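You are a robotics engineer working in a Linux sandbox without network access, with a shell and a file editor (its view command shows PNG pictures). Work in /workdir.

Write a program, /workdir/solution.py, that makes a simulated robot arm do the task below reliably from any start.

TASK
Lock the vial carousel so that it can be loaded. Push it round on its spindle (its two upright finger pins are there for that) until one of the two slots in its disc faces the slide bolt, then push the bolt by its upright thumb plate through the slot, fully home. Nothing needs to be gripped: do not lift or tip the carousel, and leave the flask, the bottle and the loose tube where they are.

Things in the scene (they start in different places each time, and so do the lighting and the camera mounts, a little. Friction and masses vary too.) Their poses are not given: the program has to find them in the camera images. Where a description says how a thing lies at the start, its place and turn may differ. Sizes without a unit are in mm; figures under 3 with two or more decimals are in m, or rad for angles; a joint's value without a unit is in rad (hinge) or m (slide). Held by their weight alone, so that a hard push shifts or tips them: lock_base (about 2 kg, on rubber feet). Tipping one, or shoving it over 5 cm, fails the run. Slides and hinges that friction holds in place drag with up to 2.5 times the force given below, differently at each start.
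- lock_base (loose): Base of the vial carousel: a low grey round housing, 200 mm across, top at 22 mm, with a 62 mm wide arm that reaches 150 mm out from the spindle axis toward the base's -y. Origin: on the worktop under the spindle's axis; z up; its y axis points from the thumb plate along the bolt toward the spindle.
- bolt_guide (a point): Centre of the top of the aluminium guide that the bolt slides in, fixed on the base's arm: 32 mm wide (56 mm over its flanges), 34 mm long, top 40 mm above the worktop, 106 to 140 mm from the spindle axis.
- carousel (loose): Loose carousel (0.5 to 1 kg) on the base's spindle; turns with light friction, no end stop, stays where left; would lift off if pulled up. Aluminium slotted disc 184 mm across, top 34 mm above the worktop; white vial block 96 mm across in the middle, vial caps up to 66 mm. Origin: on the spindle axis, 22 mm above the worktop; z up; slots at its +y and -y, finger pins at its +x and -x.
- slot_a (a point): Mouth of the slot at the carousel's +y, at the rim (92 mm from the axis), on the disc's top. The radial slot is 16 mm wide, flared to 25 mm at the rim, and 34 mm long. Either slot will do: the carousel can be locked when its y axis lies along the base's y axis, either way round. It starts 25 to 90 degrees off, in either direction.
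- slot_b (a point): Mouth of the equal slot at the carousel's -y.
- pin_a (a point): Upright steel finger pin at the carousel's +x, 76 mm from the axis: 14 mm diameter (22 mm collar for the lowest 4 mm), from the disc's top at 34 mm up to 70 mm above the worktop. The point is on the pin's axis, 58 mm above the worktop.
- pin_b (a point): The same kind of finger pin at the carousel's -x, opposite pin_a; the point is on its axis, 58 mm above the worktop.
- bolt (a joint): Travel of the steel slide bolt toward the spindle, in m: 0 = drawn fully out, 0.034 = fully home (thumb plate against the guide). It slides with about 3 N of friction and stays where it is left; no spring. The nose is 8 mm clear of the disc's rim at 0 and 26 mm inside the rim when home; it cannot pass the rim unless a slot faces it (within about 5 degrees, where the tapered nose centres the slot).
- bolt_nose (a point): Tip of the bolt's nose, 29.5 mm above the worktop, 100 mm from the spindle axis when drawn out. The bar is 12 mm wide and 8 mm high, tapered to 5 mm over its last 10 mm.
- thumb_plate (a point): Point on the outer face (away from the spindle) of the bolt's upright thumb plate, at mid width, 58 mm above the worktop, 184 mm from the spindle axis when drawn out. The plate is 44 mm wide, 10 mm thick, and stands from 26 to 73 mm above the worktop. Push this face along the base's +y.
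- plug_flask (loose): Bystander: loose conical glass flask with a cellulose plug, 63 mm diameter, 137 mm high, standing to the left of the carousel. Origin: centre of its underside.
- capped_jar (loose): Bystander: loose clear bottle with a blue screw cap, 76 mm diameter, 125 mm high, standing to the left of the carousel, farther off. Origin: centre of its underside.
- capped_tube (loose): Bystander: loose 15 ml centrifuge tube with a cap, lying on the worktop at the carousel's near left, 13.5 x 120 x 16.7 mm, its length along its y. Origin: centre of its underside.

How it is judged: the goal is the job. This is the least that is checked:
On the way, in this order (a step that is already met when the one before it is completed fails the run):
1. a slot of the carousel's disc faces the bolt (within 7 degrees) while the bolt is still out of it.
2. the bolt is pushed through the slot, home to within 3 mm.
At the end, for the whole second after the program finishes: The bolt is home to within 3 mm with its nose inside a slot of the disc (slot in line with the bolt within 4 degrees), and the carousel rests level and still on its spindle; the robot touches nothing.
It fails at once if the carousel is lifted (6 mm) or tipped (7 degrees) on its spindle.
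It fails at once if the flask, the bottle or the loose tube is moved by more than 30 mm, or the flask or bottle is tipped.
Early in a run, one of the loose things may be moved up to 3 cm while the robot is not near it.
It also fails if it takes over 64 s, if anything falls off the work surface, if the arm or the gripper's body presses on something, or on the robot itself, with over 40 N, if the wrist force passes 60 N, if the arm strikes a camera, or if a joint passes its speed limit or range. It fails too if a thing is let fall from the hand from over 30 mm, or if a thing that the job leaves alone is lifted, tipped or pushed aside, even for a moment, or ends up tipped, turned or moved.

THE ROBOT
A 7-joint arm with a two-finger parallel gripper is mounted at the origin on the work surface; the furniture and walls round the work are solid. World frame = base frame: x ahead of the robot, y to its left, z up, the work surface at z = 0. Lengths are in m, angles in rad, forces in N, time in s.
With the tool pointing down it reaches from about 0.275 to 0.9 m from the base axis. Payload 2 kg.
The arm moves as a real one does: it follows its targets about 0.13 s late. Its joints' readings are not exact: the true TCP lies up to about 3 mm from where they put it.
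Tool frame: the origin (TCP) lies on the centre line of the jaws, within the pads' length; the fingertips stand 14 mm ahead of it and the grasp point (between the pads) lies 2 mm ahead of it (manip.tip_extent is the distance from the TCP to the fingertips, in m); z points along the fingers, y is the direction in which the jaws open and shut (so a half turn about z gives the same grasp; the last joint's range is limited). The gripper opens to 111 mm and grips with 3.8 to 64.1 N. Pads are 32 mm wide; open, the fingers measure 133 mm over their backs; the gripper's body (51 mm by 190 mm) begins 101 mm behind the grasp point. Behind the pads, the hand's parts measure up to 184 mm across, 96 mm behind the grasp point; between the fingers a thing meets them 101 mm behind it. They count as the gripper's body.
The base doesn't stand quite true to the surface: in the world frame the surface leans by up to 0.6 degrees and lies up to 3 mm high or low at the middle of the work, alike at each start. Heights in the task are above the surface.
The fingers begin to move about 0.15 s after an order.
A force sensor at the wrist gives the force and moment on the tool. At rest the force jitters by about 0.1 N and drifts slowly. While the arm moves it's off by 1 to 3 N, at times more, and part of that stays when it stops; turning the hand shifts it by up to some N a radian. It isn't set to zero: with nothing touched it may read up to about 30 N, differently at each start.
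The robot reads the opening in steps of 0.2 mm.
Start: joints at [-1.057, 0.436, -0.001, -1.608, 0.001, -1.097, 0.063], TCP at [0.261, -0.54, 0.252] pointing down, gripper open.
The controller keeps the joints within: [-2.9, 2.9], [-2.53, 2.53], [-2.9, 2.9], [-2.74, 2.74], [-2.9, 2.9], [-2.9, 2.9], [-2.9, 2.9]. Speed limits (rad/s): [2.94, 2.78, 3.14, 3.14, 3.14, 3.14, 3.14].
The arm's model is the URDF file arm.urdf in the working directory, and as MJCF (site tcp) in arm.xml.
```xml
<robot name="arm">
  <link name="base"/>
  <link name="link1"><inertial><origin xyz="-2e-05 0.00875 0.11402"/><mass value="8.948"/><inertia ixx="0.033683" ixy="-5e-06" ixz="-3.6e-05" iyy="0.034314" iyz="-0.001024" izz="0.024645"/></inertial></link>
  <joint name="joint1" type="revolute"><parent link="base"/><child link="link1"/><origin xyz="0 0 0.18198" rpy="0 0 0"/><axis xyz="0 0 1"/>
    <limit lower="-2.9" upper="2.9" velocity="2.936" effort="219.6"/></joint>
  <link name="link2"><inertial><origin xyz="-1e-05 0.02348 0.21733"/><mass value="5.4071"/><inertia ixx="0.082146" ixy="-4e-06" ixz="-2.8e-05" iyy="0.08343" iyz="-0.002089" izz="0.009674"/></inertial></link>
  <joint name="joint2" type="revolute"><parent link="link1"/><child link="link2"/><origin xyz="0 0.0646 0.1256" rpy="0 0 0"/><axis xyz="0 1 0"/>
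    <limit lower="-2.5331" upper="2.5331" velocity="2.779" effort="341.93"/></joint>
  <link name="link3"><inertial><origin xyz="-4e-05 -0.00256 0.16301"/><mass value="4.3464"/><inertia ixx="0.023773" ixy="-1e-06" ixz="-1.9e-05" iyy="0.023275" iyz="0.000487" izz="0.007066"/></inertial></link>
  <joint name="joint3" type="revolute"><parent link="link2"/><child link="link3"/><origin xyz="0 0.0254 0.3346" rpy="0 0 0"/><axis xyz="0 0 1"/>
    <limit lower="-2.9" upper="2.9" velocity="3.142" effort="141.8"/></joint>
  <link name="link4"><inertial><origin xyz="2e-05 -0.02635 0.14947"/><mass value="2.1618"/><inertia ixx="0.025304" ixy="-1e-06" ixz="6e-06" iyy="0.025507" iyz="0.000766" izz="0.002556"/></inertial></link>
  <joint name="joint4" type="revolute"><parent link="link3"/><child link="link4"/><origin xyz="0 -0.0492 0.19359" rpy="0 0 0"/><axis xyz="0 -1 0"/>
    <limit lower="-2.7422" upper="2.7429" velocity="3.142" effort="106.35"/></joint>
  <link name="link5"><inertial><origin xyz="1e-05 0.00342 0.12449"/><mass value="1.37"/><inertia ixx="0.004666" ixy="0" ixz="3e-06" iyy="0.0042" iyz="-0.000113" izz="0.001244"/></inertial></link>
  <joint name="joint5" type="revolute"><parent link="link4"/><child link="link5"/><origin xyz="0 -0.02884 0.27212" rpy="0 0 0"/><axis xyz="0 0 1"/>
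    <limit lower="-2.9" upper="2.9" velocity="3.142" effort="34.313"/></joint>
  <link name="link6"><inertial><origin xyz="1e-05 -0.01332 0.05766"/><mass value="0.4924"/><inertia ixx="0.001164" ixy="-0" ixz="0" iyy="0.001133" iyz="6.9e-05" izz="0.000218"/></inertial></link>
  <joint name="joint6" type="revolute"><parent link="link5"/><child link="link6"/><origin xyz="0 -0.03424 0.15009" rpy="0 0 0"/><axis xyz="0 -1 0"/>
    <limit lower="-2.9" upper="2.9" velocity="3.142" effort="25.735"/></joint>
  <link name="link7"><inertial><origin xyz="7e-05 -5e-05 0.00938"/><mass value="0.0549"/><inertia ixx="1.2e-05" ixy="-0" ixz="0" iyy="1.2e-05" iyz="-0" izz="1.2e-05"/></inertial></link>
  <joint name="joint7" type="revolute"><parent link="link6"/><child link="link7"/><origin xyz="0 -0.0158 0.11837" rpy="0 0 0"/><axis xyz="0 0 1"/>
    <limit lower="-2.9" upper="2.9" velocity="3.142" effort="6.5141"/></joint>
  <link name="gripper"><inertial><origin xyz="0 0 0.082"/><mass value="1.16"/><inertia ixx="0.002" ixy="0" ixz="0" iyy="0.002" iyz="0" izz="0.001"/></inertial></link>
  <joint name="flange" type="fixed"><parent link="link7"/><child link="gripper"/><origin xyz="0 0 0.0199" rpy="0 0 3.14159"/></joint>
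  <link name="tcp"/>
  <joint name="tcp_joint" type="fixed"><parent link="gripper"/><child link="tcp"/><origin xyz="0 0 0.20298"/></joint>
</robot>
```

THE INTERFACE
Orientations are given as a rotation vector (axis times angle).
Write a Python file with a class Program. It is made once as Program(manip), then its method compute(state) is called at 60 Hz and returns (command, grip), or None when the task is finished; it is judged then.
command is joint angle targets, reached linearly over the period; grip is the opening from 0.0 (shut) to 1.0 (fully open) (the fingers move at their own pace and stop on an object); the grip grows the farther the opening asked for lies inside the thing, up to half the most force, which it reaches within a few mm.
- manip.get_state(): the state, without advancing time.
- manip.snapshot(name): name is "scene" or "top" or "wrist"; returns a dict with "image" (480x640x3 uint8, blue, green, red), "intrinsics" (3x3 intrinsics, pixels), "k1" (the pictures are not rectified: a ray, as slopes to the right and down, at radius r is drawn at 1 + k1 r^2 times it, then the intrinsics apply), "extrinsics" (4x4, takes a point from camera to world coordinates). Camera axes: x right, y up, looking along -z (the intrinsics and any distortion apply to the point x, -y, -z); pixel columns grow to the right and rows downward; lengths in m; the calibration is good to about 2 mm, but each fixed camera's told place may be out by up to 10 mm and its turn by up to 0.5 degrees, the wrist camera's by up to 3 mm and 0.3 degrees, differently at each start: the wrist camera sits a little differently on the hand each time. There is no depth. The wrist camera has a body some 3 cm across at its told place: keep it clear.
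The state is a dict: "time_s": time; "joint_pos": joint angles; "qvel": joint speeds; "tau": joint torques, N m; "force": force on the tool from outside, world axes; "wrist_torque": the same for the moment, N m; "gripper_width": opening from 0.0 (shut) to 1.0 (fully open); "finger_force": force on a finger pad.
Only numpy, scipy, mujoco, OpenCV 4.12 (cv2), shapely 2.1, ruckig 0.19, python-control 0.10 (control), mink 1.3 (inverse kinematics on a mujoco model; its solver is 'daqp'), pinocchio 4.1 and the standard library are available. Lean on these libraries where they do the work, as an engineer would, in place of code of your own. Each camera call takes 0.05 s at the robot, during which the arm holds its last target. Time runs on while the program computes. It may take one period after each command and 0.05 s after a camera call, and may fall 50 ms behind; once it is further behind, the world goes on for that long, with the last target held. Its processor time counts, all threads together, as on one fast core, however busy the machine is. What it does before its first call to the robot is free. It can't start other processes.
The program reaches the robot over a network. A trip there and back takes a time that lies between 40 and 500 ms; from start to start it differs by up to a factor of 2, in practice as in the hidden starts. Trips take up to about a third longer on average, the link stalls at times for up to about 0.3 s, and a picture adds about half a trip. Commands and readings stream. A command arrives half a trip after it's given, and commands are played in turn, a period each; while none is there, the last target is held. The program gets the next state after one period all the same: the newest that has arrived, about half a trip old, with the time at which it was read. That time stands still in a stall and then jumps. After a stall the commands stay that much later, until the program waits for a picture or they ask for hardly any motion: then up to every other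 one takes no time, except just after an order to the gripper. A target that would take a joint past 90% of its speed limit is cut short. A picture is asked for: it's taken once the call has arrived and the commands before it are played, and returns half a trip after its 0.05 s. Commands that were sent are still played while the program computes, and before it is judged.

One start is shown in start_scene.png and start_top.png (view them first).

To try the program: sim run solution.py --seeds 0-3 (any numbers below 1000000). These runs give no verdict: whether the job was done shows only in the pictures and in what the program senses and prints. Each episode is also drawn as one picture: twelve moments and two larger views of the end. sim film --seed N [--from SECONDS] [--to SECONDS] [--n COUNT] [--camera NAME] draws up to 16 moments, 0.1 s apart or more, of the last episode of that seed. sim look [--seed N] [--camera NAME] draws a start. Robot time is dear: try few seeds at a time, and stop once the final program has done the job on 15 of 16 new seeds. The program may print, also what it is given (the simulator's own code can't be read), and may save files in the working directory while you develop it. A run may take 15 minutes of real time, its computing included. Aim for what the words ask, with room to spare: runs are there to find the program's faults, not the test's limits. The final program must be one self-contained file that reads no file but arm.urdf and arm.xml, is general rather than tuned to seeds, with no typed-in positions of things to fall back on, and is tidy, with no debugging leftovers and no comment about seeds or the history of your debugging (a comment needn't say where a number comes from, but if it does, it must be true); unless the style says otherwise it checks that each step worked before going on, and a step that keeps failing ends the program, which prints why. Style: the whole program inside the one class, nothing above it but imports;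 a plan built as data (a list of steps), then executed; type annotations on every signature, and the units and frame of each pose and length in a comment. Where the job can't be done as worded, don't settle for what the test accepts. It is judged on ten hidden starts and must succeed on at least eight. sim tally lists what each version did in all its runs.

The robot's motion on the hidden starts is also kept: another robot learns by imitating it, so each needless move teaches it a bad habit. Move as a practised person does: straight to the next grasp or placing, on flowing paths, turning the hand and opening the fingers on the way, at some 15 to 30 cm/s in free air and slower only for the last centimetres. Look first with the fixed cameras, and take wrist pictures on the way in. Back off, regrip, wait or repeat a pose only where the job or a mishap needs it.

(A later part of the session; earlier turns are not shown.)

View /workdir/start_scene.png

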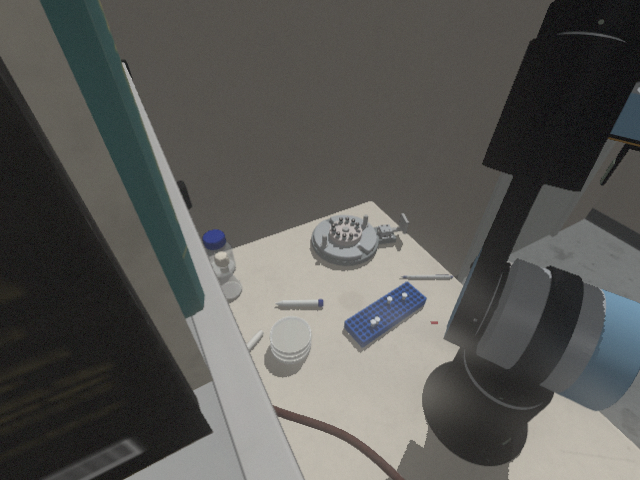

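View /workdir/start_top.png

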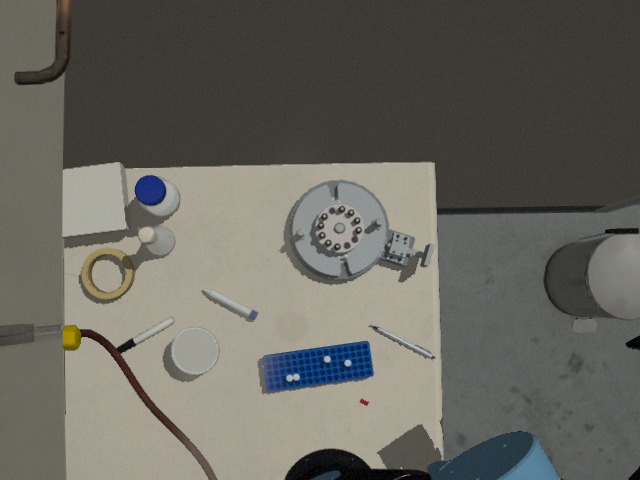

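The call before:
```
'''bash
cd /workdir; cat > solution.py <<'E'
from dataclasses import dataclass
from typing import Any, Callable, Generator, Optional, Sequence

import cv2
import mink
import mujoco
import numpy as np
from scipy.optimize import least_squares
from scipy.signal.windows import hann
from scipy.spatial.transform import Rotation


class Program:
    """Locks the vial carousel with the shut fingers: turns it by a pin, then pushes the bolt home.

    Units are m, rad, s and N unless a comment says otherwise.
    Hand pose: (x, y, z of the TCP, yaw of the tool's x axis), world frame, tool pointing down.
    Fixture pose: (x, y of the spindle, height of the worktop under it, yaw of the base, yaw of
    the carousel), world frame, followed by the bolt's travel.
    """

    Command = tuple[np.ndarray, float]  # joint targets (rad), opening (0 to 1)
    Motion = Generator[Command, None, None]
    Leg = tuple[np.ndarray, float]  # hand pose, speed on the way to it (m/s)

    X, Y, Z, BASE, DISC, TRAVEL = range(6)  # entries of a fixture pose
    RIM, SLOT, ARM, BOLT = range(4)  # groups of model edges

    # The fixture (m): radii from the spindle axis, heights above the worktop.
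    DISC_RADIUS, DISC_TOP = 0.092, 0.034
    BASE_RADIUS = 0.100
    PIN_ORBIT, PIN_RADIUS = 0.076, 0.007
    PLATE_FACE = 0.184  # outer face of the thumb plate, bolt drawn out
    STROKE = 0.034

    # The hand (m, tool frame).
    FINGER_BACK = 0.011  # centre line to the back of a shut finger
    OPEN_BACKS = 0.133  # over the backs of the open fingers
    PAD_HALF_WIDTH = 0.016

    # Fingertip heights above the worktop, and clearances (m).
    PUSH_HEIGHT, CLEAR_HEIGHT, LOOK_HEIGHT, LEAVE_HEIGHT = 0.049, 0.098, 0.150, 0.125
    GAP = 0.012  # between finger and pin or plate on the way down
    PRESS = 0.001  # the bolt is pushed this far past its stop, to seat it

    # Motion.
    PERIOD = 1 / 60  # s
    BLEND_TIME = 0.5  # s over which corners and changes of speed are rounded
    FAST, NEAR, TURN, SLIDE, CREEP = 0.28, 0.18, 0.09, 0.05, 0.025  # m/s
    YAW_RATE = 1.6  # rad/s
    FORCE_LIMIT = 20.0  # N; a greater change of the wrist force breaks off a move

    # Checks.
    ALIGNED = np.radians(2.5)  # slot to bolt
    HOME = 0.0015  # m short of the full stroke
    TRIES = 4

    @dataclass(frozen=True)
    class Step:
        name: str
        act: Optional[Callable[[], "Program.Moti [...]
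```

View /workdir/m0.png

View /workdir/m.png

```text
100 None [507.7  -9.9  18.1] base -18.52 disc 30.88 mis 49.40 tr 0.0 {0: 0.7, 1: 0.6, 2: 0.56} 0.104
101 None [550.6 145.9 -10.3] base -3.29 disc 67.97 mis 71.26 tr 0.0 {0: 0.75, 1: 0.73, 2: 0.87} 0.095
102 None [549.9 -51.6 -20.1] base -9.78 disc 88.43 mis -81.79 tr 0.0 {0: 0.98, 1: 0.98, 2: 0.71} 0.089
103 None [539.8 -37.2 -15.9] base 4.88 disc -64.75 mis -69.63 tr 0.0 {0: 0.64, 1: 0.9, 2: 0.88} 0.096
104 None [553.1 -18.5   1. ] base -16.56 disc 62.68 mis 79.24 tr 0.0 {0: 0.97, 1: 0.98, 2: 0.72} 0.095
105 None [555.9  13.2   6.1] base -2.69 disc -89.11 mis -86.42 tr 0.0 {0: 0.72, 1: 0.75, 2: 0.78} 0.092
106 None [543.2  54.   -7.1] base -8.43 disc 42.16 mis 50.59 tr 0.0 {0: 1.0, 1: 0.97, 2: 0.78} 0.092
107 None [521.2 -51.1 -21.7] base 2.01 disc -24.42 mis -26.42 tr 0.0 {0: 0.99, 1: 1.0, 2: 0.75} 0.093
108 None [555.9  -3.3  -7.2] base -11.81 disc -50.47 mis -38.66 tr 0.0 {0: 1.0, 1: 0.98, 2: 0.82} 0.093
109 None [495.4 150.7  -1.9] base -11.90 disc 78.97 mis -89.13 tr 0.0 {0: 1.0, 1: 1.0, 2: 0.88} 0.086
110 None [547.3 139.8 -19. ] base -7.25 disc -70.78 mis -63.53 tr 0.0 {0: 1.0, 1: 0.92, 2: 0.81} 0.093
111 None [506.8 -34.6   5.6] base -0.37 disc -29.30 mis -28.93 tr 0.0 {0: 1.0, 1: 0.9, 2: 0.78} 0.089
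112 None [496.   81.2 -19.3] base -18.75 disc 40.36 mis 59.11 tr 0.0 {0: 1.0, 1: 0.98, 2: 0.85} 0.093
113 None [528.5  41.  -37.7] base -4.66 disc 43.04 mis 47.70 tr 0.0 {0: 1.0, 1: 0.98, 2: 0.89} 0.098
114 None [538.  -17.9  10.1] base 0.68 disc -89.30 mis -89.98 tr 0.0 {0: 0.73, 1: 0.82, 2: 0.85} 0.097
115 None [536.5 -32.1 -14.9] base 3.18 disc 81.54 mis 78.37 tr 0.0 {0: 0.98, 1: 1.0, 2: 0.82} 0.099
116 None [547.1 114.2  -6.8] base 5.39 disc -78.24 mis -83.63 tr 0.0 {0: 0.98, 1: 1.0, 2: 0.85} 0.096
117 None [515.8  69.7 -28.8] base -11.03 disc 64.84 mis 75.88 tr 0.0 {0: 0.95, 1: 0.93, 2: 0.84} 0.093
118 None [529.9   3.6 -34.1] base -14.90 disc -49.20 mis -34.30 tr 0.0 {0: 0.97, 1: 1.0, 2: 0.89} 0.098
119 None [500.  109.7  11.7] base -13.61 disc -77.09 mis -63.48 tr 0.0 {0: 0.57, 1: 0.73, 2: 0.78} 0.096
120 None [564.2  84.9   7.8] base 0.33 disc 72.72 mis 72.40 tr 0.0 {0: 0.74, 1: 0.77, 2: 0.8} 0.1
121 None [538.9  -4.8 -41.4] base -3.38 disc 72.23 mis 75.61 tr 0.0 {0: 1.0, 1: 0.98, 2: 0.88} 0.095
122 None [562.5 -12.9 -13.3] base -13.65 disc 22.25 mis 35.90 tr 0.0 {0: 1.0, 1: 0.97, 2: 0.78} 0.091
123 None [534.4  77.  -14.5] base -15.80 disc 45.20 mis 61.00 tr 0.0 {0: 1.0, 1: 0.98, 2: 0.84} 0.091
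124 None [510.9   2.3   3.2] base 2.86 disc -76.64 mis -79.49 tr 0.0 {0: 0.65, 1: 0.83, 2: 0.74} 0.098
125 None [539.9 -16.6 -17.7] base -16.38 disc -57.97 mis -41.59 tr 0.0 {0: 0.98, 1: 0.98, 2: 0.8} 0.093
126 None [520.2 101.5  -6.3] base 8.48 disc -24.10 mis -32.57 tr 0.0 {0: 1.0, 1: 1.0, 2: 0.87} 0.093
127 None [533.   14.4  -9.6] base 6.24 disc -43.33 mis -49.57 tr 0.0 {0: 1.0, 1: 0.95, 2: 0.87} 0.095
128 None [522.7  22.  -10. ] base -6.88 disc -52.72 mis -45.84 tr 0.0 {0: 0.93, 1: 0.9, 2: 0.8} 0.095
129 None [507.7 105.6  -4.5] base 3.95 disc 75.58 mis 71.63 tr 0.0 {0: 0.98, 1: 0.98, 2: 0.8} 0.091
130 None [572.6 -22.5 -24. ] base -7.16 disc 83.99 mis -88.85 tr 0.0 {0: 0.89, 1: 0.97, 2: 0.77} 0.099
131 None [539.4  60.   11.4] base -15.13 disc -6.49 mis 8.64 tr 0.0 {0: 0.81, 1: 0.5, 2: 0.55} 0.09
132 None [507.9 100.  -21.8] base 3.53 disc -29.45 mis -32.99 tr 0.0 {0: 0.91, 1: 0.97, 2: 0.88} 0.094
133 None [553.5  43.5 -26.6] base -2.48 disc -44.10 mis -41.62 tr 0.0 {0: 0.99, 1: 0.97, 2: 0.82} 0.092
134 None [504.6 -41.4  -1.8] base 2.53 disc -66.69 mis -69.22 tr 0.0 {0: 0.98, 1: 0.97, 2: 0.8} 0.089
135 None [574.6  98.4 -33. ] base 6.76 disc -82.34 mis -89.10 tr 0.0 {0: 1.0, 1: 0.95, 2: 0.82} 0.098
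136 None [525.6  59.6 -35.1] base -11.46 disc 41.83 mis 53.29 tr 0.0 {0: 0.98, 1: 1.0, 2: 0.88} 0.094
137 None [533.6 130.3  -8. ] base -1.49 disc 68.72 mis 70.21 tr 0.0 {0: 1.0, 1: 1.0, 2: 0.9} 0.09
138 None [532.7 159.6 -21.1] base 6.04 disc 53.57 mis 47.53 tr 0.0 {0: 1.0, 1: 0.93, 2: 0.82} 0.097
139 None [519.8  57.  -22.6] base -19.58 disc 35.46 mis 55.04 tr 0.0 {0: 1.0, 1: 0.98, 2: 0.83} 0.09
None [533.9 -43.3  -9. ] base -20.40 disc -80.31 mis -59.91 tr 0.0 {0: 1.0, 1: 0.97, 2: 0.83}
None -0.00013525956485526888
None [528.5 -39.4  -2.8] base -19.04 disc -79.40 mis -60.36 tr 0.0 {0: 0.93, 1: 0.73, 2: 0.83} 0.06954186600000001
cannot make out the slots [528.  -39.8  -2.3] base -19.04 disc -168.53 mis 30.50 tr 0.0 {0: 0.72, 1: 0.22, 2: 0.7} 0.07124891399999989
None [529.  -44.   -3.1] base -19.05 disc -79.43 mis -60.39 tr 0.0 {0: 0.97, 1: 0.65, 2: 0.98} 0.06715936099999986
the slot is +30.0 degrees off the bolt [528.1 -43.5   5.3] base -18.28 disc -168.31 mis 29.97 tr 2.9 {0: 0.57, 1: 0.37, 2: 0.46, 3: 0.37} 0.0836310870000001
```

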